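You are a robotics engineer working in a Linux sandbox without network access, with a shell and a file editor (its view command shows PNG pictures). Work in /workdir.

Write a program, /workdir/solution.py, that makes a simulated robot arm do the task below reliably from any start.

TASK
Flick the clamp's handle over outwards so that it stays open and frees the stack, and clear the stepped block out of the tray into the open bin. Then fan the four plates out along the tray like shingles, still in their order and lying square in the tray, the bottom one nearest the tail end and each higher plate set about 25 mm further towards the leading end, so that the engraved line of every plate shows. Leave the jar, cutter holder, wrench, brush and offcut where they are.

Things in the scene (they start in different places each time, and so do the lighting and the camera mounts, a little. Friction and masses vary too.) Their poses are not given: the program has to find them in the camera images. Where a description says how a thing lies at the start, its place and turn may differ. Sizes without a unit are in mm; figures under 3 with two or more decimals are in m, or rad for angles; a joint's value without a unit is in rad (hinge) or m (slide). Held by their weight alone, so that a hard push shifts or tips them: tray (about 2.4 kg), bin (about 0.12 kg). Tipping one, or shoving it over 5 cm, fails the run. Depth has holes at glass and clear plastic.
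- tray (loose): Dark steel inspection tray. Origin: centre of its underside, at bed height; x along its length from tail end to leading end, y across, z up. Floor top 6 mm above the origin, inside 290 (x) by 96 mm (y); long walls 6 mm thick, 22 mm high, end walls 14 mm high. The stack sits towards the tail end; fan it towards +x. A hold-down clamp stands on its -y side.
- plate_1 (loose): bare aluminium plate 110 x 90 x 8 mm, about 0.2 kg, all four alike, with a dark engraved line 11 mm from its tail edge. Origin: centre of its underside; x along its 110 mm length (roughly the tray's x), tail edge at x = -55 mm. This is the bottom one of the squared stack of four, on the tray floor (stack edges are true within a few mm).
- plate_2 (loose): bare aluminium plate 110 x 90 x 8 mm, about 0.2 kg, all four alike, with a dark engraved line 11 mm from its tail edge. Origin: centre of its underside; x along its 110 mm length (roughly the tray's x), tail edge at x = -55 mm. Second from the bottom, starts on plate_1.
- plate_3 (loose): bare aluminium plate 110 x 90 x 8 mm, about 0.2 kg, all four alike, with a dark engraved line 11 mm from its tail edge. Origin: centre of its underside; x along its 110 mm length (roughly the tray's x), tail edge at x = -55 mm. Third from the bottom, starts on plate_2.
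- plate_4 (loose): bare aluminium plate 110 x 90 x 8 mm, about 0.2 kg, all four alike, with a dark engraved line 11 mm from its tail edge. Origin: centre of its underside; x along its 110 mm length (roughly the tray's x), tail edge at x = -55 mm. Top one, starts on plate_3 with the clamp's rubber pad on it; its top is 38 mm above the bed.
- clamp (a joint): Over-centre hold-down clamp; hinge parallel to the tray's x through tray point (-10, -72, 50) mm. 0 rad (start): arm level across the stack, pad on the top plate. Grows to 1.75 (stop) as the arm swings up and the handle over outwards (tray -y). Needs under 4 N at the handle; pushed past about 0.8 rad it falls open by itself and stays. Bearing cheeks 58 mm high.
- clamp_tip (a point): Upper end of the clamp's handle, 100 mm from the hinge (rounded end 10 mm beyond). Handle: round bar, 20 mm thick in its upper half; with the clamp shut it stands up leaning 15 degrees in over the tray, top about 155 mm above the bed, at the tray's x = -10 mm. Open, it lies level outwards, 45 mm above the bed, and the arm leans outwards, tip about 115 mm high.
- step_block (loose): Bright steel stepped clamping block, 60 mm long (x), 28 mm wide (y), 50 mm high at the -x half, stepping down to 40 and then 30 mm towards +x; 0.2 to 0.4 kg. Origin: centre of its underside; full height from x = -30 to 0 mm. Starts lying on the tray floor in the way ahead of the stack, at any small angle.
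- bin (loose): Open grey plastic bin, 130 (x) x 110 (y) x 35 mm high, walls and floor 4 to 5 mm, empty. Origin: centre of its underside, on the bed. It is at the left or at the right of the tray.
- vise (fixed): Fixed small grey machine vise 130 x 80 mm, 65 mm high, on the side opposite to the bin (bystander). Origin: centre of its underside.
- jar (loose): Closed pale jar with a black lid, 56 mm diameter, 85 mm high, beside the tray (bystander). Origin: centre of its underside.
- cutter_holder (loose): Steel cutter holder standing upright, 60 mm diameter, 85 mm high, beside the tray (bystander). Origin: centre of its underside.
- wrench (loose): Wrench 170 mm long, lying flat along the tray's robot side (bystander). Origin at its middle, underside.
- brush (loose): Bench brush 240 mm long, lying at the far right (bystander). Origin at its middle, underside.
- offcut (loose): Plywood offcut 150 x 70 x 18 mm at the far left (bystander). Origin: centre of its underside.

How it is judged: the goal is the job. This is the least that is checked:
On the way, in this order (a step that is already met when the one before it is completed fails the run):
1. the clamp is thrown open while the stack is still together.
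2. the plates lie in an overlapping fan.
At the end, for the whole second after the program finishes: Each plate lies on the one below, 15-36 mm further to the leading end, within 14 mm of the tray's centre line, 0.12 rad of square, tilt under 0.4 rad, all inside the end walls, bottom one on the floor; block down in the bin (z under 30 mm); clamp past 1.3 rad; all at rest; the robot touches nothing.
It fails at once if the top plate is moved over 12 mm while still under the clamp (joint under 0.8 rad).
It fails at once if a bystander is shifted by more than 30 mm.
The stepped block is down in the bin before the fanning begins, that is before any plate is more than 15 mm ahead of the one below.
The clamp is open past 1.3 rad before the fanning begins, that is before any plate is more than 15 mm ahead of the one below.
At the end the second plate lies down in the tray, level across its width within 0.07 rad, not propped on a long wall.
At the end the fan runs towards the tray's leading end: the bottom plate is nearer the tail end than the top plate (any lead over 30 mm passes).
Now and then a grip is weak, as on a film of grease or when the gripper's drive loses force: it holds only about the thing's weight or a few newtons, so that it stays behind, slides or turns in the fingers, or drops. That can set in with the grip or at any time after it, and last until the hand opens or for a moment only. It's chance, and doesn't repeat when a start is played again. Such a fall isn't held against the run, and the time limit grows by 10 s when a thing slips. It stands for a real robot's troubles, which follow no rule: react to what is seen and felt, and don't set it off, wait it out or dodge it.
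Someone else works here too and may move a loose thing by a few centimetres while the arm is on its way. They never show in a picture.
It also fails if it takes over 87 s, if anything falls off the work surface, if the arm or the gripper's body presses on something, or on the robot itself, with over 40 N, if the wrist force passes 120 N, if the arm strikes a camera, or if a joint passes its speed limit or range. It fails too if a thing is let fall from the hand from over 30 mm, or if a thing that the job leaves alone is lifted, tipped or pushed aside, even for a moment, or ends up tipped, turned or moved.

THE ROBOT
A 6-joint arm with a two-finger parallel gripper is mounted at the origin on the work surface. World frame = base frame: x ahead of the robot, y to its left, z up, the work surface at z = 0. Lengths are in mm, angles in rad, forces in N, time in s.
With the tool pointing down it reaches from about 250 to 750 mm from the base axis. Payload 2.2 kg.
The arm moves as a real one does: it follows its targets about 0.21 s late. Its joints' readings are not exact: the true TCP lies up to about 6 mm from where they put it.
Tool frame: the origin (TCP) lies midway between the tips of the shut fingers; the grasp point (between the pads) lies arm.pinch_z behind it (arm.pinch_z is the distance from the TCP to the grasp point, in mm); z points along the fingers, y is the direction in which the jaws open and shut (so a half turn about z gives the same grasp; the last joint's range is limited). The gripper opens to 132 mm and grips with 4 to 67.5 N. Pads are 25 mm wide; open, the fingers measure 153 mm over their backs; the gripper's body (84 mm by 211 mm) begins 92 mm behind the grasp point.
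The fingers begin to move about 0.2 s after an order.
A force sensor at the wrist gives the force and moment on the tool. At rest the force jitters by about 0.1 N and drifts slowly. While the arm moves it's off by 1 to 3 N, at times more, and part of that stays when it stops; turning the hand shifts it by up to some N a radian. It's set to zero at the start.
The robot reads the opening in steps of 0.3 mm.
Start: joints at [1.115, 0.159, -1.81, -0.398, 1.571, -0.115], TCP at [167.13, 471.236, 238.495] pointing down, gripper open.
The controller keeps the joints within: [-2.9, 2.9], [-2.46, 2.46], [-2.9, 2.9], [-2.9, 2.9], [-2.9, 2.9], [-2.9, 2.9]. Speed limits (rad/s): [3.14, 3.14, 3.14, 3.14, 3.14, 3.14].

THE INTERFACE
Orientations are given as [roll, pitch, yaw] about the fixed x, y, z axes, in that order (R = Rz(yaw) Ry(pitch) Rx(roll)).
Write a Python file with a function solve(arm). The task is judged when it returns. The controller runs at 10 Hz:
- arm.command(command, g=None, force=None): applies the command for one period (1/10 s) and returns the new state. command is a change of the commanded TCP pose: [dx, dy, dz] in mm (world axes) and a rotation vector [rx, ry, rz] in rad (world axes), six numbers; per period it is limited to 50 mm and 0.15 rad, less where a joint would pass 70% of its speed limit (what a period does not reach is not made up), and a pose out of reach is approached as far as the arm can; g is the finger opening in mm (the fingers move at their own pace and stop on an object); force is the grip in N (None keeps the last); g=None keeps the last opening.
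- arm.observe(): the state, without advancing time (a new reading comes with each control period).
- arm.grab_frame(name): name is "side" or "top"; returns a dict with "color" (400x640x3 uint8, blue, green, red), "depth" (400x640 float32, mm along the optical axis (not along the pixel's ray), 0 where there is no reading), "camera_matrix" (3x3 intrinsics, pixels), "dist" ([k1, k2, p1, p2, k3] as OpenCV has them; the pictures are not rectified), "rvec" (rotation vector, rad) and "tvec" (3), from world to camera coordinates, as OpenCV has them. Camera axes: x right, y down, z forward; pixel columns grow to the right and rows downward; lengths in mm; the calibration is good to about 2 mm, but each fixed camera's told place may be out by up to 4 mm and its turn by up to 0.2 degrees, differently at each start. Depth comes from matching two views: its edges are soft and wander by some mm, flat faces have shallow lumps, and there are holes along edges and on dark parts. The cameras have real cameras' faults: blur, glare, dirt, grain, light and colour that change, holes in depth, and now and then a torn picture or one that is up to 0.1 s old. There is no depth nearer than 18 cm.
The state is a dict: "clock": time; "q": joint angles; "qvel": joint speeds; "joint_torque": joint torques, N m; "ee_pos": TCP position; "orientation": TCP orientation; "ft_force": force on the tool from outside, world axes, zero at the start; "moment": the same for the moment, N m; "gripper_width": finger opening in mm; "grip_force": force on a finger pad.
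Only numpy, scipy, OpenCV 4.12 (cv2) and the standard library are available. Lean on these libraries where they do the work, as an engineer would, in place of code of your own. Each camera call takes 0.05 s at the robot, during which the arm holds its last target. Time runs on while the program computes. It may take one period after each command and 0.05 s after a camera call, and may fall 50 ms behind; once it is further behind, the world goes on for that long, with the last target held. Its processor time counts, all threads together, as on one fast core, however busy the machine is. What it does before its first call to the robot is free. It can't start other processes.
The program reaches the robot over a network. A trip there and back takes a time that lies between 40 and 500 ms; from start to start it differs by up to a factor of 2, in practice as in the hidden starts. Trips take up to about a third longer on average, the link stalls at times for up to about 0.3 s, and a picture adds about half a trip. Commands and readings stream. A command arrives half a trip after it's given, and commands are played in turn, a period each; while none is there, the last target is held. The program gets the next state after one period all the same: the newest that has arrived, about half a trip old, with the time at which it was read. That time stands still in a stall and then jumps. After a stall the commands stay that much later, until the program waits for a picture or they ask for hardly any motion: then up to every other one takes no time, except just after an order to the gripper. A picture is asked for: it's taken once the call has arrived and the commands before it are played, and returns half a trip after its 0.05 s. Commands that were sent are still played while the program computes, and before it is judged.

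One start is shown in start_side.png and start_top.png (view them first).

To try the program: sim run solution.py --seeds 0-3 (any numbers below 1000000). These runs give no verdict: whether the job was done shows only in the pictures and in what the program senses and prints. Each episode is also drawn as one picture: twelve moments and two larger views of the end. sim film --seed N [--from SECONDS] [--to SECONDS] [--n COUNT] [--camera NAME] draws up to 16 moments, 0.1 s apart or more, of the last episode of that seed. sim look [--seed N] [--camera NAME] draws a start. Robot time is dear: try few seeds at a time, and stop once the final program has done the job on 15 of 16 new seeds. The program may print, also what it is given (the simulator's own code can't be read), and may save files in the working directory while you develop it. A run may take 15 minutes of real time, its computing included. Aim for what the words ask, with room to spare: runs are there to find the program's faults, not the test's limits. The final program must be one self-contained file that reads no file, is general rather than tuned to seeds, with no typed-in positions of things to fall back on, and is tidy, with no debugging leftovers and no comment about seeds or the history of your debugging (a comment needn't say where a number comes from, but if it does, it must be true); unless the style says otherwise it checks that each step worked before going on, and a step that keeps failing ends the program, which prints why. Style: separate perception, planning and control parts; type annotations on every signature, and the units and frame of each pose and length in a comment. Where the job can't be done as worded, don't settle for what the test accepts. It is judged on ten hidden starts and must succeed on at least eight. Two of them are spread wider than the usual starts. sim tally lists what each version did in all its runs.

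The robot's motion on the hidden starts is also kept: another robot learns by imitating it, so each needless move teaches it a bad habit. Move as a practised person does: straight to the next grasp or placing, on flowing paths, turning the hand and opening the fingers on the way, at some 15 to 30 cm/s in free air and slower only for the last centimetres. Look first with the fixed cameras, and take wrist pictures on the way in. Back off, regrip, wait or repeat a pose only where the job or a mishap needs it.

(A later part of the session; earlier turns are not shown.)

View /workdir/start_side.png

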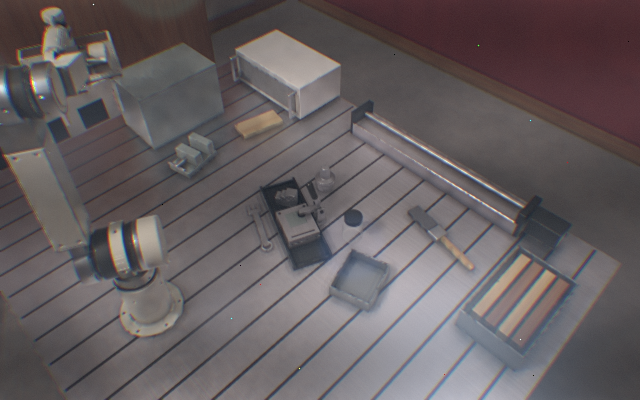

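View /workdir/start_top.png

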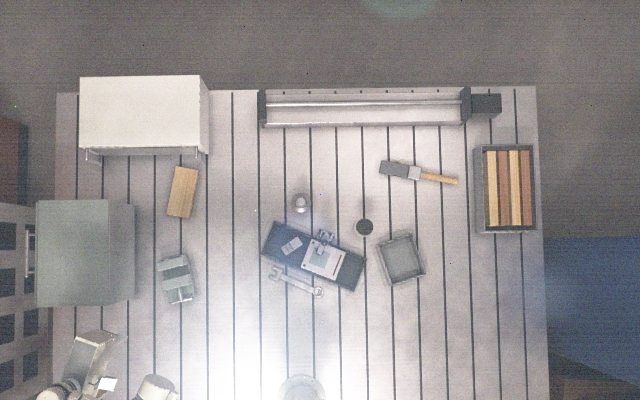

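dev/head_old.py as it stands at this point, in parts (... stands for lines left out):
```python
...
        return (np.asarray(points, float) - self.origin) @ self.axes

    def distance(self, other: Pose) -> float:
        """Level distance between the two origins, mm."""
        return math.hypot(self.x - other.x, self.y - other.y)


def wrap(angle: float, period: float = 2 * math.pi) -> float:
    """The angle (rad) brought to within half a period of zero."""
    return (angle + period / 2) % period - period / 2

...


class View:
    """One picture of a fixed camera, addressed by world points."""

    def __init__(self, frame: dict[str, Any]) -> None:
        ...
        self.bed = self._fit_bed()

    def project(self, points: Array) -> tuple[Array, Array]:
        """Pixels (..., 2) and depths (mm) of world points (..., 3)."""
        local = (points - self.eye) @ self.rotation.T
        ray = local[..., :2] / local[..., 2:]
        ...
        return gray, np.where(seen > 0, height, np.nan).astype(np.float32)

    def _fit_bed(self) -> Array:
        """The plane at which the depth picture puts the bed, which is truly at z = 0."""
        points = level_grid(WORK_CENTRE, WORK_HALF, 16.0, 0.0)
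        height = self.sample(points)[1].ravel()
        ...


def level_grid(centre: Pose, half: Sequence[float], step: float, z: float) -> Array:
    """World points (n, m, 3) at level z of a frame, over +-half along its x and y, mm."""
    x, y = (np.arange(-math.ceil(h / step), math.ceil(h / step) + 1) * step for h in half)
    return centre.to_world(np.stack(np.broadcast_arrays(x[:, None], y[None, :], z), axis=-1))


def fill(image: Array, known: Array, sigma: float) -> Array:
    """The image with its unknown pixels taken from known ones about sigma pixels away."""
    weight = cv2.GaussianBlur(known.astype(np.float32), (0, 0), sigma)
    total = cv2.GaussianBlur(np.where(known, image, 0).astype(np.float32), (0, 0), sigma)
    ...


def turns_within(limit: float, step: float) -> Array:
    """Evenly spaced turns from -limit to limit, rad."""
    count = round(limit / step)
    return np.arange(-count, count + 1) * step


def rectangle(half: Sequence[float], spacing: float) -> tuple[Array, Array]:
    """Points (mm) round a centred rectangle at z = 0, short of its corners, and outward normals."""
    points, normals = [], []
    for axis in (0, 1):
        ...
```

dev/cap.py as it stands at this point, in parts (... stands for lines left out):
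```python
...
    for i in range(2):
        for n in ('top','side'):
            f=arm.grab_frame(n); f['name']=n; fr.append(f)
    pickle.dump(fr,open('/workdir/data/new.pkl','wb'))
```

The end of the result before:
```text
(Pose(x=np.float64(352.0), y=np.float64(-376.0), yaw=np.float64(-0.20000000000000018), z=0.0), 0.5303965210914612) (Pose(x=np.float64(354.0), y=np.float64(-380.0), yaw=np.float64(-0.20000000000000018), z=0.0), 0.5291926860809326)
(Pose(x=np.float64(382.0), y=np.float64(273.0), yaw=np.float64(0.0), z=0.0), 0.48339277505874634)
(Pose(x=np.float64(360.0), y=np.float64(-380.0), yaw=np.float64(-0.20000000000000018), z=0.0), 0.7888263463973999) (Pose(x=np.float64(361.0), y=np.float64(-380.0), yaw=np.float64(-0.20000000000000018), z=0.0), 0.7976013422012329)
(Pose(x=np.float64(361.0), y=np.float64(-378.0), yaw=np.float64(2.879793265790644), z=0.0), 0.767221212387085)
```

```bash
cd /workdir; cat > solution.py <<'E'
"""Open the clamp, clear the stepped block into the bin and fan the four plates.

The handle is flicked over with the shut fingers, the block is picked and set
down, and the plates are fanned by pushing on their tail edges: the fingertips
feel for the tray floor, square the stack, then climb one plate per stroke.

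Lengths are in mm, angles in rad, forces in N, speeds in mm/s. "World" is the
robot's base frame; the other frames are those of the task description.
"""

from __future__ import annotations

import math
from dataclasses import dataclass, replace
from typing import Any, Callable, NamedTuple, Optional, Sequence

import cv2
import numpy as np
from scipy.optimize import least_squares
from scipy.spatial.transform import Rotation

Array = np.ndarray
State = dict[str, Any]  # the robot's readings


class StepFailed(Exception):
    """A step of the job kept failing; the message says why."""


# ============================================================================
# Geometry of the things
# ============================================================================

FLOOR_Z = 6.0  # tray frame: top of the floor
WALL_Z = 22.0  # tray frame: top of the long walls
END_WALL_Z = 14.0  # tray frame: top of the end walls
TRAY_INNER = (145.0, 48.0)  # tray frame: inside half length and half width
TRAY_OUTER = (151.0, 54.0)  # tray frame: outside half length and half width
PLATE_HALF = (55.0, 45.0)  # plate frame: half length and half width
PLATE_THICKNESS = 8.0  # mm
PLATE_COUNT = 4
LINE_INSET = 11.0  # plate frame: from the tail edge to the engraved line
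STACK_Z = FLOOR_Z + PLATE_COUNT * PLATE_THICKNESS  # tray frame: top of the stack
HINGE = (-10.0, -72.0, 50.0)  # tray frame: the clamp's hinge, in the handle's plane
HANDLE_LEAN = math.radians(15.0)  # the shut handle, from upright towards tray +y
CLAMP_TRAVEL = 1.75  # rad from shut to the stop
BIN_HALF = (65.0, 55.0)  # bin frame: half length and half width
BIN_HEIGHT = 35.0  # bin frame: top of the walls
BIN_WALL = 4.5  # mm, thickness of the bin's walls and floor


@dataclass(frozen=True)
class Pose:
    """A level frame in the world: origin x, y, z in mm and yaw in rad."""

    x: float
    y: float
    yaw: float
    z: float = 0.0

    @property
    def origin(self) -> Array:
        return np.array([self.x, self.y, self.z])

    @property
    def axes(self) -> Array:
        c, s = math.cos(self.yaw), math.sin(self.yaw)
        return np.array([[c, -s, 0.0], [s, c, 0.0], [0.0, 0.0, 1.0]])

    def to_world(self, points: Array | Sequence[float]) -> Array:
        """Points (..., 3) of this frame in the world, mm."""
        return np.asarray(points, float) @ self.axes.T + self.origin

    def to_local(self, points: Array | Sequence[float]) -> Array:
        """World points (..., 3) in this frame, mm."""
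        return (np.asarray(points, float) - self.origin) @ self.axes

    def moved(self, x: float = 0.0, y: float = 0.0, z: float = 0.0, turn: float = 0.0) -> Pose:
        """This frame shifted along its own axes (mm), then turned (rad)."""
        origin = self.to_world([x, y, z])
        return Pose(origin[0], origin[1], self.yaw + turn, origin[2])

    def distance(self, other: Pose) -> float:
        """Level distance between the two origins, mm."""
        return math.hypot(self.x - other.x, self.y - other.y)

    def covers(self, points: Array, half: Sequence[float], margin: float = 0.0) -> Array:
        """Which world points (..., 3) lie over this frame's rectangle of +-half, mm."""
        return np.all(np.abs(self.to_local(points)[..., :2]) < np.add(half, margin), axis=-1)


def wrap(angle: float, period: float = 2 * math.pi) -> float:
    """The angle (rad) brought to within half a period of zero."""
    return (angle + period / 2) % period - period / 2


class Box(NamedTuple):
    """Part of a model: two corners in the thing's frame (mm), and brightness from 0 to 1."""

    low: tuple[float, ...]
    high: tuple[float, ...]
    shade: float


@dataclass(frozen=True)
class Model:
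    """How a thing looks: boxes on plain ground."""

    boxes: tuple[Box, ...]
    ground_shade: float  # brightness of the ground, from 0 to 1
    margin: float  # mm of ground round the boxes that is compared too

    @property
    def top(self) -> float:
        """Height above the thing's origin, mm."""
        return max(box.high[2] for box in self.boxes)


def walls(half: Sequence[float], thickness: float, end_z: float, side_z: float) -> tuple[Box, ...]:
    """Four dark walls inside the rectangle of +-half, with their heights, mm."""
    x, y = half
    return (Box((-x, -y, 0), (thickness - x, y, end_z), 0.0),
            Box((x - thickness, -y, 0), (x, y, end_z), 0.0),
            Box((-x, -y, 0), (x, thickness - y, side_z), 0.0),
            Box((-x, y - thickness, 0), (x, y, side_z), 0.0))


TRAY_WALLS = walls(TRAY_OUTER, TRAY_OUTER[1] - TRAY_INNER[1], END_WALL_Z, WALL_Z)
BIN_WALLS = walls(BIN_HALF, BIN_WALL, BIN_HEIGHT, BIN_HEIGHT)
CLAMP_CHEEKS = Box((-30, -85, 0), (10, -56, 58), 0.5)  # tray frame
STACK = Box((-55, -45, 0), (55, 45, STACK_Z), 1.0)  # from the bed, under the top plate's centre
TRAY = Model((Box((-151, -54, 0), (151, 54, 8), 0.0), CLAMP_CHEEKS,
              Box((-85, -45, 0), (20, 45, STACK_Z), 1.0)), 1.0, 18.0)  # the stack roughly placed
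BIN = Model((Box((-65, -55, 0), (65, 55, BIN_WALL), 0.0), *BIN_WALLS), 1.0, 18.0)


class Grip(NamedTuple):
    """A way to hold the resting block; x, y and z in mm in the resting block's frame."""

    x: float
    y: float
    z: float  # of the fingertips
    turn: float  # rad from the resting block's y axis to the jaws' axis
    width: float  # mm between the pads


@dataclass(frozen=True)
class Rest:
    """A way the block can lie. Its frame is on the ground under the middle of its bounding box."""

    name: str
    model: Model
    grips: tuple[Grip, ...]


def resting(name: str, roll: float, pitch: float, *grips: Grip) -> Rest:
    """The block after a roll and a pitch (degrees) from upright."""
    steps = np.array([[(-30, -14, 0), (0, 14, 50)], [(0, -14, 0), (15, 14, 40)],
                      [(15, -14, 0), (30, 14, 30)]], float)  # block frame
    corners = (steps - (0, 0, 25)) @ Rotation.from_euler("xy", (roll, pitch), True).as_matrix().T
    corners[..., 2] -= corners[..., 2].min()
    boxes = tuple(Box(tuple(c.min(axis=0)), tuple(c.max(axis=0)), 1.0) for c in corners)
    return Rest(name, Model(boxes, 0.0, 9.0), grips)


UPRIGHT = resting("upright", 0, 0, Grip(-3, 0, 24, 0, 28))
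RESTS = (
    UPRIGHT,
    resting("on its side", 90, 0, Grip(-13, 0, 11, 0, 50), Grip(0, 8, 11, math.pi / 2, 60)),
    resting("on its side", -90, 0, Grip(-13, 0, 11, 0, 50), Grip(0, -8, 11, math.pi / 2, 60)),
    resting("on its end", 0, -90, Grip(3, 0, 26, 0, 28)),
)


class Block(NamedTuple):
    """The block as it was seen: how it lies and the world pose of that resting frame."""

    rest: Rest
    pose: Pose


@dataclass
class Scene:
    """What is known of the things. Poses are in the world."""

    tray: Pose
    top_plate: Pose
    bin: Pose
    block: Block
    empty: View  # the overhead picture taken before anything was touched


# ============================================================================
# Perception
# ============================================================================

WORK_AREA = Pose(480.0, 0.0, 0.0)  # world: middle of the bed within the arm's reach
WORK_HALF = (280.0, 480.0)  # world: half sizes of that area along x and y
ROBOT_Z = 110.0  # world: what is seen above this level is in front of the things
DEPTH_BLUR = 6.0  # mm over which the depth pictures smear an edge


class View:
    """One picture of a fixed camera, addressed by world points."""

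    def __init__(self, frame: dict[str, Any], shift: Array) -> None:
        """shift (world, mm) corrects the camera's told place."""
        self.matrix = np.asarray(frame["camera_matrix"], float)
        self.dist = np.asarray(frame["dist"], float).ravel()
        self.rotation = cv2.Rodrigues(np.asarray(frame["rvec"], float))[0]
        self.eye = shift - self.rotation.T @ np.asarray(frame["tvec"], float).ravel()  # world
        self.gray = cv2.cvtColor(frame["color"], cv2.COLOR_BGR2GRAY).astype(np.float32)
        self.depth = frame["depth"]
        self.bed = np.zeros(3)  # the depth's error in height: per mm of x, per mm of y, constant
        self.bed = self._fit_bed()

    def project(self, points: Array) -> tuple[Array, Array]:
        """Pixels (..., 2) and depths (mm) of world points (..., 3)."""
        local = (points - self.eye) @ self.rotation.T
        x, y = local[..., 0] / local[..., 2], local[..., 1] / local[..., 2]
        k1, k2, p1, p2, k3 = self.dist
        r2 = x * x + y * y
        gain = 1 + r2 * (k1 + r2 * (k2 + r2 * k3)) + 2 * (p1 * y + p2 * x)
        ray = np.stack([x * gain + p2 * r2, y * gain + p1 * r2], axis=-1)
        pixels = ray * np.diag(self.matrix)[:2] + self.matrix[:2, 2]
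        return pixels.astype(np.float32), local[..., 2]

    def sample(self, points: Array) -> tuple[Array, Array]:
        """Brightness and world z (mm, NaN in holes) seen towards world points (n, m, 3)."""
        pixels, depth = self.project(points)
        gray = cv2.remap(self.gray, pixels, None, cv2.INTER_CUBIC, borderMode=cv2.BORDER_REPLICATE)
        seen = cv2.remap(self.depth, pixels, None, cv2.INTER_NEAREST)
        height = self.eye[2] + (points[..., 2] - self.eye[2]) * seen / depth
        height -= points[..., :2] @ self.bed[:2] + self.bed[2]
        return gray, np.where(seen > 0, height, np.nan).astype(np.float32)

    def _fit_bed(self) -> Array:
        """The plane at which the depth picture puts the bed, which is truly at z = 0."""
        points = level_grid(WORK_AREA, WORK_HALF, 16.0, 0.0)
        height = self.sample(points)[1].ravel()
        terms = np.column_stack([points.reshape(-1, 3)[:, :2], np.ones(height.size)])
        low = height[np.abs(height) < 40]
        plane = np.array([0.0, 0.0, np.median(low) if low.size else 0.0])
        for tolerance in (12.0, 7.0):
            on_bed = np.abs(height - terms @ plane) < tolerance
            plane = np.linalg.lstsq(terms[on_bed], height[on_bed], rcond=None)[0]
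        return plane


def level_grid(centre: Pose, half: Sequence[float], step: float, z: float) -> Array:
    """World points (n, m, 3) at level z of a frame, over +-half along its x and y, mm."""
    x, y = (np.arange(-math.ceil(h / step), math.ceil(h / step) + 1) * step for h in half)
    return centre.to_world(np.stack(np.broadcast_arrays(x[:, None], y[None, :], z), axis=-1))


def disc(radius: float) -> Array:
    """A round mask, radius in pixels."""
    return cv2.getStructuringElement(cv2.MORPH_ELLIPSE, (2 * round(radius) + 1,) * 2)


def fill(image: Array, known: Array, sigma: float) -> Array:
    """The image with its unknown pixels taken from known ones about sigma pixels away."""
    weight = cv2.GaussianBlur(known.astype(np.float32), (0, 0), sigma)
    total = cv2.GaussianBlur(np.where(known, image, 0).astype(np.float32), (0, 0), sigma)
    usual = np.median(image[known]) if known.any() else 0.0
    return np.where(known, image, (total + 1e-3 * usual) / (weight + 1e-3)).astype(np.float32)


def rectify(view: View, points: Array, step: float, ceiling: float) -> tuple[Array, Array, Array]:
    """Brightness and height over a world grid (step in mm) with the gaps filled, and where it is
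    hidden by something above the ceiling (world z, mm)."""
    gray, height = view.sample(points)
    high = cv2.morphologyEx((height > ceiling).astype(np.uint8), cv2.MORPH_OPEN, np.ones((2, 2)))
    hidden = cv2.dilate(high, disc(9.0 / step)) > 0
    return (fill(gray, ~hidden, 6.0 / step),
            fill(height, (height <= ceiling) & ~hidden, 6.0 / step), hidden)


def render(model: Model, pose: Pose, eye: Array, points: Array) -> tuple[Array, Array, Array]:
    """Brightness, height (mm) and outline of a model, from eye towards world points (n, m, 3)."""
    start = pose.to_local(eye).astype(np.float32)
    rays = np.moveaxis(pose.to_local(points) - start, -1, 0).astype(np.float32)
    inverse = 1 / np.where(rays == 0, np.float32(1e-6), rays)
    nearest = -start[2] * inverse[2]
    shade = np.full(nearest.shape, model.ground_shade, np.float32)
    outline = np.zeros(nearest.shape, np.uint8)
    for box in model.boxes:
        a = (np.float32(box.low) - start)[:, None, None] * inverse
        b = (np.float32(box.high) - start)[:, None, None] * inverse
        enter, leave = np.minimum(a, b).max(axis=0), np.maximum(a, b).min(axis=0)
        hit = (enter < leave) & (enter < nearest)
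        nearest = np.where(hit, enter, nearest)
        shade[hit] = box.shade * np.where(enter[hit] > b[2][hit], 0.6, 1.0)  # sides are dimmer
        outline[hit] = 1
    return shade, start[2] + nearest * rays[2], outline


def correlate(image: Array, template: Array, mask: Array, same_scale: bool) -> Array:
    """Correlation of the masked template with the image at every shift, at most 1.

    With same_scale, a likeness of another amplitude counts for less.
    """
    image = image - image.mean()
    mask = mask.astype(np.float32) / mask.sum(dtype=np.float32)
    template = template - np.sum(template * mask)
    covariance = cv2.matchTemplate(image, template * mask, cv2.TM_CCORR)
    mean = cv2.matchTemplate(image, mask, cv2.TM_CCORR)
    variance = np.maximum(cv2.matchTemplate(image * image, mask, cv2.TM_CCORR) - mean * mean, 1.0)
    own = np.sum(template * template * mask)
    return 2 * covariance / (variance + own) if same_scale else covariance / np.sqrt(variance * own)


def match(view: View, model: Model, centre: Pose, reach: Sequence[float], turns: Array,
          step: float) -> tuple[Pose, float]:
    """The best world pose of a model, and its likeness to the picture (at most 1).

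    The search covers +-reach (mm) along the axes of centre in steps of step (mm),
    and the given turns (rad) from its yaw.
    """
    corners = np.abs([corner[:2] for box in model.boxes for corner in (box.low, box.high)])
    slant = np.linalg.norm((view.eye - centre.origin)[:2]) / view.eye[2]
    radius = np.hypot(*corners.T).max() + model.margin + slant * model.top / 3
    patch = level_grid(centre, (radius, radius), step, model.top / 2)
    area = level_grid(centre, (radius + reach[0], radius + reach[1]), step, model.top / 2)
    gray, height, _ = rectify(view, area, step, centre.z + model.top + 22.0)
    best, best_score = centre, -1.0
    for turn in turns:
        shade, relief, outline = render(model, centre.moved(turn=turn), view.eye, patch)
        mask = cv2.dilate(outline, disc(model.margin / step))
        shade = cv2.GaussianBlur(shade, (0, 0), max(2.0 / step, 0.6))
        relief = cv2.GaussianBlur(relief, (0, 0), DEPTH_BLUR / step)
        scores = (correlate(gray, shade, mask, False) + correlate(height, relief, mask, True)) / 2
        row, column = np.unravel_index(np.argmax(scores), scores.shape)
        if scores[row, column] > best_score:
            x, y, _ = area[row + len(patch) // 2, column + len(patch) // 2]
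            best, best_score = Pose(x, y, centre.yaw + turn, centre.z), float(scores[row, column])
    return best, best_score


def turns_within(limit: float, step: float) -> Array:
    """Evenly spaced turns from -limit to limit, rad."""
    return np.arange(-round(limit / step), round(limit / step) + 1) * step


def rectangle(half: Sequence[float], spacing: float) -> tuple[Array, Array]:
    """Points (mm) round a centred rectangle at z = 0, short of its corners, and outward normals."""
    points, normals = [], []
    for axis, gap in ((0, spacing / 2), (1, spacing)):
        across = half[1 - axis] - 7.0
        for side in (-1.0, 1.0):
            for along in np.linspace(-across, across, round(2 * across / gap) + 1):
                normals.append(np.eye(3)[axis] * side)
                points.append(normals[-1] * half[axis] + np.eye(3)[1 - axis] * along)
    return np.array(points), np.array(normals)


def edge_offsets(view: View, points: Array, normals: Array, reach: float) -> tuple[Array, Array]:
    """How far (mm, within +-reach) along its normal the picture brightens most near each world
    point: NaN without a clear edge. Also tells which points the robot does not hide."""
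    shifts = np.arange(-reach - 2, reach + 2.25, 0.5)
    gray, height = view.sample(points[:, None] + shifts[None, :, None] * normals[:, None])
    slope = np.gradient(cv2.GaussianBlur(gray, (13, 1), 2.0), axis=1)[:, 4:-4]
    peak, strength = slope.argmax(axis=1), slope.max(axis=1)
    visible = ~(height > ROBOT_Z).any(axis=1)
    clear = visible & (peak > 0) & (peak < slope.shape[1] - 1)
    if clear.any():
        clear &= strength > 0.35 * np.median(strength[clear])
    return np.where(clear, shifts[4:-4][peak], np.nan), visible


def fit_outline(view: View, pose: Pose, points: Array, normals: Array, reach: float,
                may_turn: bool = True) -> tuple[Pose, float]:
    """The world pose that lays an outline on the picture's edges, within reach (mm) of pose,
    and the share of the visible outline that fits.

    points (mm) and normals are in the thing's frame; the normals point to the brighter side.
    """
    lever = points[:, 0] * normals[:, 1] - points[:, 1] * normals[:, 0]
    terms = np.column_stack([normals[:, :2], lever * may_turn])
    for window in (reach, 5.0):
        offsets, visible = edge_offsets(view, pose.to_world(points), normals @ pose.axes.T, window)
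        clear = np.isfinite(offsets)
        if np.abs(normals[clear, :2]).sum(axis=0).min() < 6:  # an axis is left unmeasured
            return pose, 0.0
        change = least_squares(lambda c: terms[clear] @ c - offsets[clear], np.zeros(3),
                               loss="soft_l1", f_scale=0.7, x_scale=[1.0, 1.0, 0.01]).x
        pose = pose.moved(change[0], change[1], turn=change[2] * may_turn)
    return pose, float(np.mean(np.abs(terms @ change - offsets)[visible] < 2.0))


def fit_tray(view: View, guess: Pose, may_turn: bool = True) -> tuple[Pose, float]:
    """The tray's world pose from its dark outline on the bed, and the share that fits."""
    points, normals = rectangle(TRAY_OUTER, 8.0)
    faces_away = np.sum((guess.to_local(view.eye) - points) * normals, axis=1) < 0
    points[:, 2] = faces_away * np.where(normals[:, 0] != 0, END_WALL_Z, WALL_Z)
    used = (normals[:, 1] >= 0) | (np.abs(points[:, 0] - HINGE[0]) > 35)  # not at the clamp
    return fit_outline(view, guess, points[used], normals[used], 12.0, may_turn)


def find_tray(view: View, near: Optional[Pose] = None) -> Optional[Pose]:
    """The tray's world pose, looked for near a former one or else all over the bed."""
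    if near is None:
        near, _ = match(view, TRAY, WORK_AREA, (220, 280), np.arange(36) * math.pi / 18, 10.0)
    else:
        pose, share = fit_tray(view, near)
        if share > 0.55 and pose.distance(near) < 4.0 and abs(pose.yaw - near.yaw) < 0.02:
            return near
    rough, _ = match(view, TRAY, near, (50, 50), turns_within(0.25, 0.05), 5.0)
    pose, share = fit_tray(view, rough)
    return pose if share > 0.55 else None


def find_top_plate(view: View, tray: Pose) -> Optional[Pose]:
    """The world pose of the top plate's upper face."""
    points = level_grid(tray, (TRAY_INNER[0], 30.0), 2.0, STACK_Z)
    gray, height = view.sample(points)
    profile = cv2.GaussianBlur(np.median(gray, axis=1)[None], (7, 1), 1.0)[0]
    level = np.mean(np.abs(height - STACK_Z) < 12.0, axis=1)
    behind = np.convolve(level, np.ones(20) / 20)[:len(level)]  # plate level over the last 40 mm
    leading = np.argmin(np.gradient(profile) * behind ** 2)
    guess = tray.moved(x=tray.to_local(points[leading, 0])[0] - PLATE_HALF[0], z=STACK_Z)
    outline, normals = rectangle(PLATE_HALF, 6.0)
    used = normals[:, 0] >= 0  # the tail edge may lie over another plate
    pose, share = fit_outline(view, guess, outline[used], -normals[used], 10.0)
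    return pose if share > 0.55 else None


def find_bin(view: View, near: Optional[Pose] = None) -> Optional[Pose]:
    """The bin's world pose, looked for near a former one or else all over the bed."""
    if near is None:
        near, _ = match(view, BIN, WORK_AREA, WORK_HALF, np.arange(12) * math.pi / 12, 8.0)
        pose, score = match(view, BIN, near, (16, 16), turns_within(0.16, 0.08), 3.0)
    else:
        pose, score = match(view, BIN, near, (65, 65), turns_within(0.4, 0.1), 4.0)
    print("   bin", np.round([pose.x, pose.y, pose.yaw, score], 2))
    return pose if score > 0.4 else None


def match_block(view: View, rest: Rest, centre: Pose,
                reach: Sequence[float]) -> tuple[Block, float]:
    """The best fit of the block lying in one way within reach (mm) of centre, and its likeness."""
    rough, _ = match(view, rest.model, centre, reach, np.arange(24) * math.pi / 12, 4.0)
    pose, score = match(view, rest.model, rough, (4, 4), turns_within(0.15, 0.05), 2.0)
    return Block(rest, pose), score


def find_block_in_tray(view: View, tray: Pose, top_plate: Pose) -> Optional[Block]:
    """The block, if it stands upright on the tray floor ahead of the stack."""
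    free_from = tray.to_local(top_plate.origin)[0] + PLATE_HALF[0]  # tray frame
    centre = tray.moved(x=(free_from + TRAY_INNER[0]) / 2, z=FLOOR_Z)
    block, score = match_block(view, UPRIGHT, centre, ((TRAY_INNER[0] - free_from) / 2 - 14, 36))
    print("   block", np.round([*tray.to_local(block.pose.origin)[:2], wrap(block.pose.yaw - tray.yaw), score], 2))
    return block if score > 0.55 else None


def clamp_is_open(view: View, tray: Pose) -> bool:
    """Whether the black handle shows where it lies at the stop, against the brighter bed."""
    angle = CLAMP_TRAVEL - HANDLE_LEAN  # from upright towards tray -y
    along = np.arange(60.0, 101.0, 4.0)[:, None] * (0.0, -math.sin(angle), math.cos(angle))
    across = np.arange(-27.0, 28.0, 3.0)[:, None] * (1.0, 0.0, 0.0)
    gray, _ = view.sample(tray.to_world(HINGE + along[:, None] + across[None]))
    profile = np.median(gray, axis=0)
    ratio = np.median(profile[7:12]) / np.median(np.r_[profile[:4], profile[-4:]])
    print("   clamp", round(float(ratio), 2))
    return bool(ratio < 0.75)


def find_lines(view: View, tray: Pose, top_plate: Pose) -> list[tuple[float, float]]:
    """The engraved lines that show, tail end first, as x (mm) and turn (rad) in the tray frame."""
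    step, flank, half_span = 0.5, 10, 14.0
    level = (FLOOR_Z + PLATE_THICKNESS + STACK_Z) / 2
    points = level_grid(tray, (TRAY_INNER[0], 2 * half_span), step, level)
    x = tray.to_local(points[:, 0])[:, 0]
    gray = view.sample(points)[0]
    ridges = []  # darkness against both flanks, in the right and the left half of the tray
    for half in np.array_split(gray, 2, axis=1):
        profile = half.mean(axis=1)
        ridges.append(np.minimum(np.roll(profile, flank), np.roll(profile, -flank)) - profile)
    strength = sum(cv2.dilate(ridge, np.ones((7, 1))).ravel() + ridge for ridge in ridges)
    last = tray.to_local(top_plate.origin)[0] - PLATE_HALF[0] + LINE_INSET
    strength[x > last + 8.0] = 0.0
    faintest = 0.35 * strength.max()
    peaks = []
    while len(peaks) < PLATE_COUNT and strength.max() > faintest:
        peaks.append(int(strength.argmax()))
        strength[np.abs(x - x[peaks[-1]]) < 14.0] = 0.0
    eye = tray.to_local(view.eye)
    lines = []
    for index, peak in enumerate(sorted(peaks)):
        window = np.flatnonzero(np.abs(x - x[peak]) <= 4.0)
        right, left = (x[window[ridge[window].argmax()]] for ridge in ridges)
        z = STACK_Z - (len(peaks) - 1 - index) * PLATE_THICKNESS
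        seen_at = (right + left) / 2
        lines.append((seen_at + (eye[0] - seen_at) * (z - level) / (eye[2] - level),
                      math.atan2(right - left, 2 * half_span)))
    return lines


class Cameras:
    """The two fixed cameras, brought into agreement with each other."""

    def __init__(self, arm: Any) -> None:
        self.arm = arm
        self.shifts = {"top": np.zeros(3), "side": np.zeros(3)}  # world, mm

    def look(self, name: str) -> View:
        return View(self.arm.grab_frame(name), self.shifts[name])

    def survey(self) -> Scene:
        """Find everything, with the arm still out of the way."""
        for _ in range(4):
            top, side = self.look("top"), self.look("side")
            tray = find_tray(top)
            if tray is None:
                continue
            tray = self._reconcile(top, side, tray)
            top_plate = find_top_plate(top, tray)
            block = top_plate and find_block_in_tray(top, tray, top_plate)
            bin_pose = find_bin(top) or find_bin(side)
            if block and bin_pose:
                return Scene(tray, top_plate, bin_pose, block, top)
        raise StepFailed("the tray, the stack, the block or the bin cannot be found")

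    def _reconcile(self, top: View, side: View, tray: Pose) -> Pose:
        """Share out the cameras' disagreement about the tray; returns its agreed world pose."""
        from_side, share = fit_tray(side, tray, may_turn=False)
        gap = from_side.origin - tray.origin  # world, mm
        print("   gap", np.round(gap @ tray.axes, 1), round(share, 2))
        if share < 0.35 or np.linalg.norm(gap) > 18.0:
            return tray
        for name, view, shift in (("top", top, 0.4 * gap), ("side", side, -0.6 * gap)):
            self.shifts[name] = self.shifts[name] + shift
            view.eye = view.eye + shift
        return replace(tray, x=tray.x + 0.4 * gap[0], y=tray.y + 0.4 * gap[1])


# ============================================================================
# Planning
# ============================================================================

FAST = 270.0  # mm/s in free air
FLICK = 150.0  # mm/s against the clamp's handle
CAREFUL = 40.0  # mm/s where the fingers or the block could strike something
PUSH = 55.0  # mm/s against the plates
FEEL = 10.0  # mm/s while feeling for the tray floor
ACCELERATION = 650.0  # mm/s^2
TURN_RADIUS = 210.0  # mm of path that a radian of turning the hand counts for
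PERIOD = 0.1  # s between commands

FINGER_HALF_WIDTH = 12.5  # tool frame, along x
FINGER_THICKNESS = 10.5  # tool frame, along y
FLICK_Z = 134.0  # world: fingertips' level as they meet the handle
HOVER_Z = 135.0  # world: fingertips' level from which the side camera sees past them
PUSH_OPENING = 26.0  # mm between the fingers, so that the plates are pushed at two points
PUSH_CLEARANCE = 2.5  # mm between the fingertips and the surface they pass over
SQUARING = 8.0  # mm the whole stack is pushed on, to bring all tail edges to the fingers
FAN_STEP = 24.5  # mm from plate to plate; from 27.5 on, the upper three would tip
FAN_STEPS_OK = (19.0, 31.0)  # mm


@dataclass(frozen=True)
class Leg:
    """A straight piece of the TCP's path."""

    to: Array  # world, mm
    yaw: float  # world, rad, of the tool's x axis
    speed: float = FAST  # mm/s
    blend: float = 0.0  # mm before its end at which the leg starts curving into the next
    opening: Optional[float] = None  # mm, ordered as the leg begins
    lean: tuple[float, float] = (0.0, 0.0)  # rad about world x and y, from pointing down

    @property
    def target(self) -> Array:
        """x, y, z (world, mm), then lean and yaw in mm of path."""
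        return np.r_[self.to, TURN_RADIUS * np.r_[self.lean, self.yaw]]


def time_path(start: Array, legs: Sequence[Leg]) -> list[tuple[Array, Leg]]:
    """One target (as Leg.target) and its leg per period, along the legs with rounded corners."""
    nodes = [start] + [leg.target for leg in legs]
    lengths = np.linalg.norm(np.diff(nodes, axis=0), axis=1)
    points, owners = [start], [0]
    for i, leg in enumerate(legs):
        corner = nodes[i + 1]
        cut = min(leg.blend, *lengths[i:i + 2] / 2) if i + 1 < len(legs) else 0.0
        entry = corner + (nodes[i] - corner) * cut / max(lengths[i], 1e-9)
        count = math.ceil(np.linalg.norm(entry - points[-1]) - 1e-6)
        points += list(np.linspace(points[-1], entry, 2 * count + 1)[1:])
        owners += [i] * 2 * count
        if cut > 1e-6:
            leave = corner + (nodes[i + 2] - corner) * cut / lengths[i + 1]
            for u in np.linspace(0, 1, 2 * math.ceil(cut) + 1)[1:]:
                points.append((1 - u) ** 2 * entry + 2 * u * (1 - u) * corner + u * u * leave)
                owners.append(i + int(u > 0.5))
    if len(points) < 3:
        return [(nodes[-1], legs[-1])]
    path = np.array(points)
    chords = np.diff(path, axis=0)
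    steps = np.maximum(np.linalg.norm(chords, axis=1), 1e-9)
    bend = np.linalg.norm(np.diff(chords / steps[:, None], axis=0), axis=1) / steps[1:]
    limit = np.array([legs[i].speed for i in owners]) ** 2
    limit[1:-1] = np.minimum(limit[1:-1], ACCELERATION / np.maximum(bend, 1e-9))
    limit[[0, -1]] = 0.0
    gain = 2 * ACCELERATION * np.r_[0.0, np.cumsum(steps)]
    speed = np.sqrt(np.maximum(0.0, np.minimum(
        np.minimum.accumulate(limit - gain) + gain,
        np.minimum.accumulate((limit + gain)[::-1])[::-1] - gain)))
    times = np.r_[0.0, np.cumsum(2 * steps / np.maximum(speed[1:] + speed[:-1], 1e-6))]
    ticks = np.linspace(0, times[-1], math.ceil(times[-1] / PERIOD) + 1)[1:]
    targets = np.column_stack([np.interp(ticks, times, column) for column in path.T])
    return [(t, legs[owners[i]]) for t, i in zip(targets, np.searchsorted(times, ticks))]


def wrist_yaw(at: Array, yaw: float, current: float, period: float = math.pi) -> float:
    """Of yaw plus whole periods (world, rad), the nearest to current that the last joint can
    reach with the TCP at the world point."""
    centred = math.atan2(at[1], at[0]) - 0.13  # the yaw with the last joint in mid range
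    options = [yaw + k * period for k in range(-12, 13)]
    return min((o for o in options if abs(o - centred) < 2.65), key=lambda o: abs(o - current))


def above(point: Array, z: float) -> Array:
    """The world point brought to level z, mm."""
    return np.array([point[0], point[1], z])


def plan_flick(tray: Pose, yaw: float) -> list[Leg]:
    """Sweep the shut fingers outwards through the handle, then veer off round the clamp's arm."""
    x, y, _ = HINGE
    yaw = wrist_yaw(tray.to_world(HINGE), tray.yaw, yaw)
    lean = tuple(-0.3 * tray.axes[:2, 0])  # tips outwards, which also spares the arm's reach
    return [Leg(tray.to_world([x, y + 125, FLICK_Z + 14]), yaw, blend=55, opening=0.0),
            Leg(tray.to_world([x, y + 55, FLICK_Z + 2]), yaw, blend=10),
            Leg(tray.to_world([x, y - 58, FLICK_Z - 6]), yaw, FLICK, blend=12, lean=lean),
            Leg(tray.to_world([x + 50, y - 35, FLICK_Z + 14]), yaw, blend=30, lean=lean)]


def box_points(pose: Pose, boxes: Sequence[Box]) -> Array:
    """World points (n, 3) over the tops of the boxes of a thing, mm."""
    tops = []
    for low, high, _ in boxes:
        x, y = (np.linspace(a, b, math.ceil((b - a) / 4) + 1) for a, b in zip(low[:2], high[:2]))
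        tops.append(np.stack(np.broadcast_arrays(x[:, None], y, high[2]), axis=-1).reshape(-1, 3))
    return pose.to_world(np.vstack(tops))


def obstacles(scene: Scene) -> Array:
    """World points (n, 3) on top of everything but the block, mm."""
    points = level_grid(WORK_AREA, WORK_HALF, 5.0, 20.0)
    height = cv2.medianBlur(rectify(scene.empty, points, 5.0, 2 * ROBOT_Z)[1], 3)
    eye = scene.empty.eye
    seen = eye + (points - eye) * ((eye[2] - height) / (eye[2] - 20.0))[..., None]
    seen = seen[(height > 12.0) & ~scene.tray.covers(seen, TRAY_OUTER, 10.0)]
    return np.vstack([seen, box_points(scene.tray, (*TRAY_WALLS, CLAMP_CHEEKS)),
                      box_points(replace(scene.top_plate, z=0.0), (STACK,)),
                      box_points(scene.bin, BIN_WALLS)])


class Grasp(NamedTuple):
    """Where to shut the fingers on the block."""

    at: Array  # world, mm: the TCP
    yaw: float  # world, rad, of the tool's x axis
    opening: float  # mm on the way down
    width: float  # mm expected once shut
    hang: float  # mm from the fingertips down to the block's underside
    top: float  # world z of the block's top, mm


def plan_grasp(scene: Scene, yaw: float) -> Grasp:
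    """The grasp that leaves the fingers most room, both to the block and to the things round it."""
    rest, pose = scene.block
    around = obstacles(scene)
    around = around[np.linalg.norm(around[:, :2] - pose.origin[:2], axis=1) < 110.0]
    options = []
    for grip in rest.grips:
        for rise in (0.0, 4.0, 8.0):
            frame = pose.moved(grip.x, grip.y, grip.z + rise, grip.turn)
            points = frame.to_local(around)
            points = points[points[:, 2] > -5.0]  # the fingertips stay above lower things
            along = np.maximum(np.abs(points[:, 0]) - FINGER_HALF_WIDTH, 0.0)
            gaps, room = [], []  # for each finger: its gap to the block, and its least room
            for side in (-1.0, 1.0):
                trials = np.arange(4.0, 19.0)
                middle = side * (grip.width / 2 + trials + FINGER_THICKNESS / 2)
                across = np.maximum(np.abs(points[:, 1] - middle[:, None]) - FINGER_THICKNESS / 2, 0)
                free = np.minimum(trials, np.hypot(along, across).min(axis=1, initial=np.inf))
                gaps.append(trials[free.argmax()])
                room.append(free.max())
            at = frame.to_world([0.0, (gaps[1] - gaps[0]) / 2, 0.0])
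            hand = wrist_yaw(at, frame.yaw, yaw)
            grasp = Grasp(at, hand, grip.width + sum(gaps), grip.width, grip.z + rise,
                          pose.z + rest.model.top)
            options.append((min(*room, 10.0) - 0.5 * rise - abs(hand - yaw), grasp))
    return max(options, key=lambda option: option[0])[1]


def plan_descent(to: Array, yaw: float, careful_from: float, opening: Optional[float]) -> list[Leg]:
    """Straight down to a world point, slowly from the level careful_from (world z, mm)."""
    return [Leg(above(to, careful_from), yaw, blend=3, opening=opening), Leg(to, yaw, CAREFUL)]


def plan_carry(scene: Scene, grasp: Grasp) -> list[Leg]:
    """Lift the block just clear of all that lies on the straight way to above the bin."""
    way = scene.bin.origin - grasp.at
    middle = Pose(*(grasp.at + way / 2)[:2], math.atan2(way[1], way[0]))
    points = obstacles(scene)
    tallest = points[middle.covers(points, (np.hypot(*way[:2]) / 2, 0.0), 55.0), 2].max()
    z = tallest + 28.0 + grasp.hang
    yaw = wrist_yaw(scene.bin.origin, scene.bin.yaw, grasp.yaw, math.pi / 2)
    return [Leg(above(grasp.at, z), grasp.yaw, blend=22), Leg(above(scene.bin.origin, z), yaw)]


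def tail_edge(scene: Scene) -> float:
    """x of the top plate's tail edge in the tray frame, mm."""
    return float(scene.tray.to_local(scene.top_plate.origin)[0] - PLATE_HALF[0])


def behind_stack(scene: Scene) -> Array:
    """The world point (mm) on the tray floor where the fingers fit between end wall and stack."""
    tail = tail_edge(scene)
    spare = tail + TRAY_INNER[0] - 2 * FINGER_HALF_WIDTH
    return scene.tray.to_world([tail - FINGER_HALF_WIDTH - min(0.55 * spare, 15.0), 0.0, FLOOR_Z])


def plan_strokes(scene: Scene, floor_z: float, yaw: float) -> list[list[Leg]]:
    """The staircase of pushes, from the fingers touching the floor at the reading floor_z (mm)."""
    tray = scene.tray
    x = tray.to_local(behind_stack(scene))[0]  # tray frame: where each stroke starts
    strokes = []
    for plate in range(PLATE_COUNT):
        z = floor_z + PUSH_CLEARANCE + plate * PLATE_THICKNESS
        end = tail_edge(scene) - FINGER_HALF_WIDTH + SQUARING + plate * FAN_STEP
        strokes.append([Leg(tray.to_world([x, 0.0, z]), yaw, PUSH, blend=1.5),
                        Leg(tray.to_world([end, 0.0, z]), yaw, PUSH)])
        x = end - 2.5
    return strokes


def fan_fault(tray: Pose, top_plate: Pose, lines: Sequence[tuple[float, float]]) -> Optional[str]:
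    """What is wrong with the fan, if anything; lines as find_lines gives them."""
    if len(lines) < PLATE_COUNT:
        return f"only {len(lines)} engraved lines show"
    steps = np.diff([x for x, _ in lines])
    if steps.min() < FAN_STEPS_OK[0] or steps.max() > FAN_STEPS_OK[1]:
        return f"the steps are {np.round(steps, 1)} mm"
    if max(abs(top_plate.yaw - tray.yaw), *(abs(turn) for _, turn in lines)) > 0.1:
        return "a plate lies askew"
    if abs(tray.to_local(top_plate.origin)[1]) > 11.0:
        return "the top plate lies off the centre line"
    return None


# ============================================================================
# Control
# ============================================================================

GRIP_FORCE = 50.0  # N
TOUCH_FORCE = 6.0  # N upwards that means contact
JAM_FORCE = 20.0  # N, far more than the handle or the plates need
ATTEMPTS = 4


class Robot:
    """Streams timed paths to the arm and watches what it feels."""

    def __init__(self, arm: Any) -> None:
        self.arm = arm
        self.state: State = arm.observe()
        self.target = Leg(self.state["ee_pos"], self.state["orientation"][2]).target

    @property
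    def position(self) -> Array:
        """The commanded TCP in the world, mm."""
        return self.target[:3].copy()

    @property
    def yaw(self) -> float:
        """The commanded yaw in the world, rad."""
        return float(self.target[5] / TURN_RADIUS)

    @staticmethod
    def _attitude(target: Array) -> Rotation:
        lean_x, lean_y, yaw = target[3:] / TURN_RADIUS
        return Rotation.from_rotvec([lean_x, lean_y, 0.0]) * Rotation.from_rotvec([0.0, 0.0, yaw])

    def step(self, target: Array, opening: Optional[float] = None) -> None:
        """Spend one period going to a target (as Leg.target); opening in mm."""
        turn = (self._attitude(target) * self._attitude(self.target).inv()).as_rotvec()
        self.state = self.arm.command(np.r_[target[:3] - self.target[:3], turn], opening,
                                      None if opening is None else GRIP_FORCE)
        self.target = target

    def follow(self, legs: Sequence[Leg], stop: Optional[Callable[[State], bool]] = None,
               linger: int = 0) -> bool:
        """Go along the legs and stay for some periods; False if stop cut that short."""
        opening = None
        samples = time_path(self.target, legs)
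        for target, leg in samples + samples[-1:] * linger:
            self.step(target, leg.opening if leg.opening != opening else None)
            opening = leg.opening
            if stop is not None and stop(self.state):
                return False
        return True

    def pressed_up(self) -> Callable[[State], bool]:
        """A test for the hand meeting something below it, from now on."""
        start = self.arm.observe()["ft_force"][2]
        return lambda state: state["ft_force"][2] - start > TOUCH_FORCE

    def jammed(self) -> Callable[[State], bool]:
        """A test for the hand meeting something unyielding, from now on."""
        start = self.arm.observe()["ft_force"]
        return lambda state: np.linalg.norm(state["ft_force"] - start) > JAM_FORCE

    def ease_off(self, lift: float, opening: Optional[float] = None) -> None:
        """Put the target lift (mm) above where the TCP was last read, which relieves a contact."""
        change = self.state["ee_pos"] + (0.0, 0.0, lift) - self.target[:3]
        change *= min(1.0, 35.0 / max(np.linalg.norm(change), 1e-9))
        self.step(self.target + np.r_[change, 0.0, 0.0, 0.0], opening)

    def move_fingers(self, opening: float, done: Callable[[State], bool]) -> float:
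        """Order an opening (mm) and stay until done or for 1.5 s; returns the opening read."""
        self.step(self.target, opening)
        for _ in range(15):
            if done(self.state):
                break
            self.step(self.target)
        return float(self.state["gripper_width"])


class Job:
    """The steps of the task, each checked before the next."""

    def __init__(self, arm: Any) -> None:
        self.robot = Robot(arm)
        self.cameras = Cameras(arm)
        self.scene = self.cameras.survey()

    def report(self, message: str) -> None:
        print(f"{self.robot.state['clock']:5.1f} s  {message}")

    def rise(self, z: float = HOVER_Z, opening: Optional[float] = None) -> list[Leg]:
        """The leg straight up to level z (world, mm) that starts a path; none if already there."""
        here = self.robot.position
        if here[2] > z - 5.0:
            return []
        return [Leg(above(here, z), self.robot.yaw, blend=40, opening=opening)]

    def track_tray(self, view: View) -> bool:
        """Follow the tray, and the things in it, if it has been moved; False if it is not seen."""
        scene = self.scene
        tray = find_tray(view, scene.tray)
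        if tray is not None and tray != scene.tray:
            self.report(f"the tray is now seen {tray.distance(scene.tray):.0f} mm away")
            plate = scene.tray.to_local(scene.top_plate.origin)
            scene.top_plate = tray.moved(*plate, turn=scene.top_plate.yaw - scene.tray.yaw)
            scene.tray = tray
        return tray is not None

    def step_aside(self, spot: Array) -> View:
        """Swing the arm off a world point (mm) and look at it from overhead."""
        here = self.robot.position
        bearing = math.atan2(spot[1], spot[0])
        side = 1.0 if math.atan2(here[1], here[0]) > bearing else -1.0
        swing = bearing + 0.7 * (side if abs(bearing + 0.7 * side) < 1.0 else -side)
        to = np.array([430.0 * math.cos(swing), 430.0 * math.sin(swing), 170.0])
        yaw = wrist_yaw(to, swing + math.pi / 2, self.robot.yaw)
        self.robot.follow([*self.rise(150.0), Leg(to, yaw)])
        return self.cameras.look("top")

    def open_clamp(self) -> View:
        """Flick the handle over and go on to above the block; returns the picture from there."""
        for _ in range(ATTEMPTS):
            grasp = plan_grasp(self.scene, self.scene.tray.yaw)
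            legs = self.rise(175.0) + plan_flick(self.scene.tray, self.robot.yaw)
            yaw = wrist_yaw(grasp.at, grasp.yaw, legs[-1].yaw)
            legs.append(Leg(above(grasp.at, HOVER_Z), yaw, opening=grasp.opening))
            if self.robot.follow(legs, self.robot.jammed()):
                view = self.cameras.look("side")
                self.track_tray(view)
                if clamp_is_open(view, self.scene.tray):
                    return view
            else:
                self.robot.ease_off(10.0)
            view = self.step_aside(self.scene.tray.origin)
            self.track_tray(view)
            if clamp_is_open(view, self.scene.tray):
                return view
            self.report("the clamp is still shut")
        raise StepFailed("the clamp does not stay open")

    def pick_block(self) -> Optional[Grasp]:
        """Take the block where it was last seen; None if that fails."""
        robot = self.robot
        grasp = plan_grasp(self.scene, robot.yaw)
        legs = plan_descent(grasp.at, grasp.yaw, grasp.top + 4.0, grasp.opening)
        if np.linalg.norm((grasp.at - robot.position)[:2]) > 8 or abs(grasp.yaw - robot.yaw) > 0.2:
            level = HOVER_Z - 25.0
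            legs.insert(0, Leg(above(grasp.at, level), grasp.yaw, blend=25, opening=grasp.opening))
        if not robot.follow(legs, robot.pressed_up()):
            robot.ease_off(10.0)
            self.report("a finger met something on the way down")
            return None
        width = robot.move_fingers(0.0, lambda state: state["gripper_width"] < grasp.width + 2.0)
        if abs(width - grasp.width) > 8.0:
            self.report(f"the fingers shut to {width:.0f} mm, not on the block")
            robot.move_fingers(grasp.opening, lambda state: state["gripper_width"] > width + 8.0)
            return None
        return grasp

    def place_block(self, grasp: Grasp) -> bool:
        """Carry the held block over and set it down in the bin; False if it is lost on the way."""
        robot, scene = self.robot, self.scene

        def lost(state: State) -> bool:
            return state["gripper_width"] < grasp.width - 10.0

        if not robot.follow(plan_carry(scene, grasp), lost):
            return False
        scene.bin = find_bin(self.cameras.look("side"), scene.bin) or scene.bin
        yaw = wrist_yaw(scene.bin.origin, scene.bin.yaw, robot.yaw, math.pi / 2)
        down = above(scene.bin.origin, BIN_WALL + grasp.hang)
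        legs = plan_descent(down, yaw, down[2] + 18.0, None)
        legs.insert(0, Leg(above(down, robot.position[2] - 8.0), yaw, blend=12))
        pressed = robot.pressed_up()
        if not robot.follow(legs, lambda state: lost(state) or pressed(state)):
            if lost(robot.state):
                return False
            robot.ease_off(0.0)
        width = robot.state["gripper_width"]
        robot.move_fingers(width + 16.0, lambda state: state["gripper_width"] > width + 3.0)
        return True

    def clear_block(self, view: View) -> None:
        scene = self.scene
        scene.block = find_block_in_tray(view, scene.tray, scene.top_plate) or scene.block
        grasp = self.pick_block()
        if grasp is None or not self.place_block(grasp):
            self.cameras.look("side"); self.cameras.look("top")
            self.step_aside(self.robot.state["ee_pos"]); self.cameras.look("side")
            raise StepFailed("block lost")

    def go_behind_stack(self) -> View:
        """Go to above the stack's tail end and look once more at tray and stack."""
        robot, scene = self.robot, self.scene
        spot = behind_stack(scene)
        yaw = wrist_yaw(spot, scene.tray.yaw, robot.yaw)
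        robot.follow([*self.rise(115.0), Leg(above(spot, 100.0), yaw, opening=PUSH_OPENING)])
        view = self.cameras.look("top")
        self.track_tray(view)
        plate = find_top_plate(view, scene.tray)
        print("   plate", np.round(scene.tray.to_local(scene.top_plate.origin), 1), plate and np.round(scene.tray.to_local(plate.origin), 1))
        if plate is not None and plate.distance(scene.top_plate) > 3.0:
            scene.top_plate = plate
        return view

    def feel_floor(self) -> float:
        """Lower the fingers behind the stack; returns the TCP's z reading on the floor, mm."""
        robot = self.robot
        spot = behind_stack(self.scene)
        yaw = wrist_yaw(spot, self.scene.tray.yaw, robot.yaw)
        legs = [Leg(above(spot, robot.position[2] - 15.0), yaw, blend=15),
                *plan_descent(above(spot, FLOOR_Z + 6.0), yaw, STACK_Z + 4.0, PUSH_OPENING),
                Leg(above(spot, FLOOR_Z - 12.0), yaw, FEEL)]
        if robot.follow(legs, robot.pressed_up(), linger=4):
            raise StepFailed("the tray floor cannot be felt")
        floor_z = float(robot.state["ee_pos"][2])
        robot.ease_off(PUSH_CLEARANCE)
        print("   floor", round(floor_z, 1))
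        return floor_z

    def fan_plates(self) -> None:
        robot, scene = self.robot, self.scene
        self.go_behind_stack()
        floor_z = self.feel_floor()
        tail = tail_edge(scene)
        for stroke in plan_strokes(scene, floor_z, robot.yaw):
            robot.follow(stroke, linger=1)
        x, _, z = scene.tray.to_local(robot.position)
        robot.follow([Leg(scene.tray.to_world([x - 12.0, 0.0, z + 12.0]), robot.yaw, blend=8),
                      Leg(scene.tray.to_world([tail - 85.0, 0.0, HOVER_Z]), robot.yaw)], linger=1)
        view = self.cameras.look("top")
        self.track_tray(view)
        plate = find_top_plate(view, scene.tray)
        lines = find_lines(view, scene.tray, plate)
        print("   fan", np.round(np.diff([x for x, _ in lines]), 1), np.round([a for _, a in lines], 2),
              "err", round(lines[-1][0] - LINE_INSET - tail - SQUARING - 3 * FAN_STEP, 1),
              np.round([scene.tray.to_local(plate.origin)[1], plate.yaw - scene.tray.yaw], 2), fan_fault(scene.tray, plate, lines))


def solve(arm: Any) -> None:
    cv2.setNumThreads(1)
    try:
        job = Job(arm)
        view = job.open_clamp()
        job.report("the clamp is open")
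        job.clear_block(view)
        job.report("the block is in the bin")
        job.fan_plates()
        job.report("the plates are fanned")
    except StepFailed as failure:
        print(f"Stopped: {failure}")
E
cat > dev/rec_tail.py <<'E'

import pickle as _pk
_solve=solve
class _Rec:
    def __init__(s,arm): s.a=arm; s.log=[]; s.fr=[]; s.pinch_z=arm.pinch_z; s.p=arm.observe()['ee_pos'].copy()
    def observe(s): return s.a.observe()
    def command(s,c,g=None,force=None):
        st=s.a.command(c,g,force); s.p=s.p+np.array(c[:3]); s.log.append(dict(st,cmd=s.p,g=g)); return st
    def grab_frame(s,n):
        f=s.a.grab_frame(n); s.fr.append(dict(f,name=n,state=s.a.observe())); return f
def solve(arm):
    r=_Rec(arm)
    try: _solve(r)
    finally: _pk.dump((r.log,r.fr),open('/workdir/data/new.pkl','wb'))
E
cat > dev/run.sh <<'E'
#!/bin/bash
cd /workdir; cat solution.py $EXTRA dev/rec_tail.py > dev/rec.py
for s in "$@"; do sim run dev/rec.py --seeds $s | grep -v '^1 run\|printed:'; mv data/new.pkl data/run${TAG}_$s.pkl; done
E
chmod +x dev/run.sh
cat > dev/t4.py <<'E'
import sys; sys.path.insert(0,'..')
from util import load; from solution import *; import time
class A:
    def __init__(s,fr): s.fr=fr; s.i=0
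    def grab_frame(s,n): s.i+=1; f=s.fr[(s.i-1)%len(s.fr)]; assert f['name']==n; return f
for s in range(16):
    a=A(load(s)); t=time.process_time(); sc=Cameras(a).survey(); t1=time.process_time(); g=plan_grasp(sc,sc.tray.yaw)
    t2=time.process_time(); c=plan_carry(sc,g)
    print(s,a.i,'%.2f %.2f'%(t1-t,t2-t1),tail_edge(sc),sc.tray.to_local(g.at).round(1),g[1:3],c[0].to[2],clamp_is_open(sc.empty,sc.tray))
E
cd dev; OMP_NUM_THREADS=1 python3 t4.py
```

```text
   gap [-6.7  6.   0. ] 0.71
   block [96.72 -1.93 -2.93  0.88]
   bin [ 4.45e+02 -3.27e+02 -8.00e-02  7.50e-01]
   clamp 1.0
0 2 0.19 0.00 -150.5997911849438 [99.7 -1.3 30. ] (np.float64(1.374349155447594), np.float64(64.0)) 90.0 False
   gap [-11.8   2.7   0. ] 0.73
   bin [305.34 369.43   2.8    0.67]
   gap [-0.6 -0.1  0. ] 0.69
   bin [305.34 369.43   2.8    0.67]
   gap [0.1 0.2 0. ] 0.65
   block [89.9  -4.    0.57  0.92]
   bin [305.34 369.43   2.8    0.67]
   clamp 1.03
1 6 0.48 0.00 -163.1970756075696 [87.4 -5.6 30. ] (np.float64(2.5200845519711157), np.float64(64.0)) 87.0 False
   gap [5.1 2.1 0. ] 0.82
   block [80.8   1.93  0.36  0.9 ]
   bin [ 4.85e+02  3.37e+02 -8.00e-02  5.40e-01]
   clamp 1.06
2 2 0.22 0.00 -84.36841160004519 [78.   0.9 30. ] (np.float64(1.5879328927485754), np.float64(64.0)) 90.0 False
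   gap [-0.5  0.3  0. ] 0.63
   block [87.03 -4.    3.03  0.88]
   bin [441.34 305.43   2.88   0.58]
   clamp 1.0
3 2 0.21 0.00 -96.94639538060477 [90.  -4.3 30. ] (np.float64(1.5292708634332586), np.float64(64.0)) 87.0 False
   gap [0.1 0.6 0. ] 0.5
   block [87.44 10.27 -0.47  0.93]
   bin [409.34 361.43   2.88   0.68]
   clamp 1.01
4 2 0.21 0.00 -86.12404138567943 [84.8 11.6 30. ] (np.float64(0.7410689872364875), np.float64(64.0)) 90.0 False
   gap [ 1.6 -0.2  0. ] 0.91
   block [73.07 -2.27  0.52  0.93]
   bin [ 3.60e+02 -3.04e+02  1.00e-01  7.40e-01]
   clamp 1.04
5 2 0.21 0.00 -98.85233125241629 [70.5 -3.8 30. ] (np.float64(1.9110870622017617), np.float64(64.0)) 90.0 False
   gap [ 4.7 -2.9  0. ] 0.86
   block [84.75 -8.    0.    0.91]
   bin [ 3.60e+02  2.93e+02 -1.60e-01  6.00e-01]
   clamp 0.92
6 2 0.21 0.00 -81.49795831966169 [81.8 -8.  30. ] (np.float64(1.4652561343182395), np.float64(64.0)) 90.0 False
   gap [4.  2.7 0. ] 0.8
   block [97.48  2.    1.47  0.9 ]
   bin [353.34 233.43   2.88   0.69]
   clamp 0.81
7 2 0.22 0.00 -92.03358064324745 [97.2 -1.  30. ] (np.float64(2.814379443825102), np.float64(64.0)) 87.0 False
   gap [-4.5  4.2  0. ] 0.79
   block [91.82 -7.48 -0.26  0.91]
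   bin [ 477.23 -424.08    2.8     0.64]
   clamp 1.03
8 2 0.20 0.00 -83.50002966419335 [88.9 -6.7 30. ] (np.float64(1.549053030500529), np.float64(64.0)) 90.0 False
   gap [4.5 9.6 0. ] 0.83
   block [79.21  7.    0.62  0.95]
   bin [ 6.27e+02 -1.41e+02  0.00e+00  2.80e-01]
   bin [ 4.58e+02 -3.09e+02 -8.00e-02  3.80e-01]
   gap [0.3 0.1 0. ] 0.84
   block [79.21  7.    0.57  0.94]
   bin [6.01e+02 4.69e+02 8.00e-02 2.80e-01]
   bin [ 4.58e+02 -3.10e+02 -8.00e-02  3.90e-01]
   gap [-0.2 -0.1  0. ] 0.83
   block [79.24  7.    0.62  0.95]
   bin [ 6.27e+02 -1.41e+02  0.00e+00  2.80e-01]
   bin [ 4.58e+02 -3.09e+02 -8.00e-02  3.80e-01]
   gap [0.1 0.  0. ] 0.83
   block [79.15  7.    0.57  0.94]
   bin [6.01e+02 4.69e+02 8.00e-02 2.80e-01]
   bin [ 4.58e+02 -3.10e+02 -8.00e-02  3.90e-01]
Traceback (most recent call last):
  File "/workdir/dev/t4.py", line 7, in <module>
    a=A(load(s)); t=time.process_time(); sc=Cameras(a).survey(); t1=time.process_time(); g=plan_grasp(sc,sc.tray.yaw)
                                            ~~~~~~~~~~~~~~~~~^^
  File "/workdir/dev/../solution.py", line 522, in survey
    raise StepFailed("the tray, the stack, the block or the bin cannot be found")
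solution.StepFailed: the tray, the stack, the block or the bin cannot be found
```

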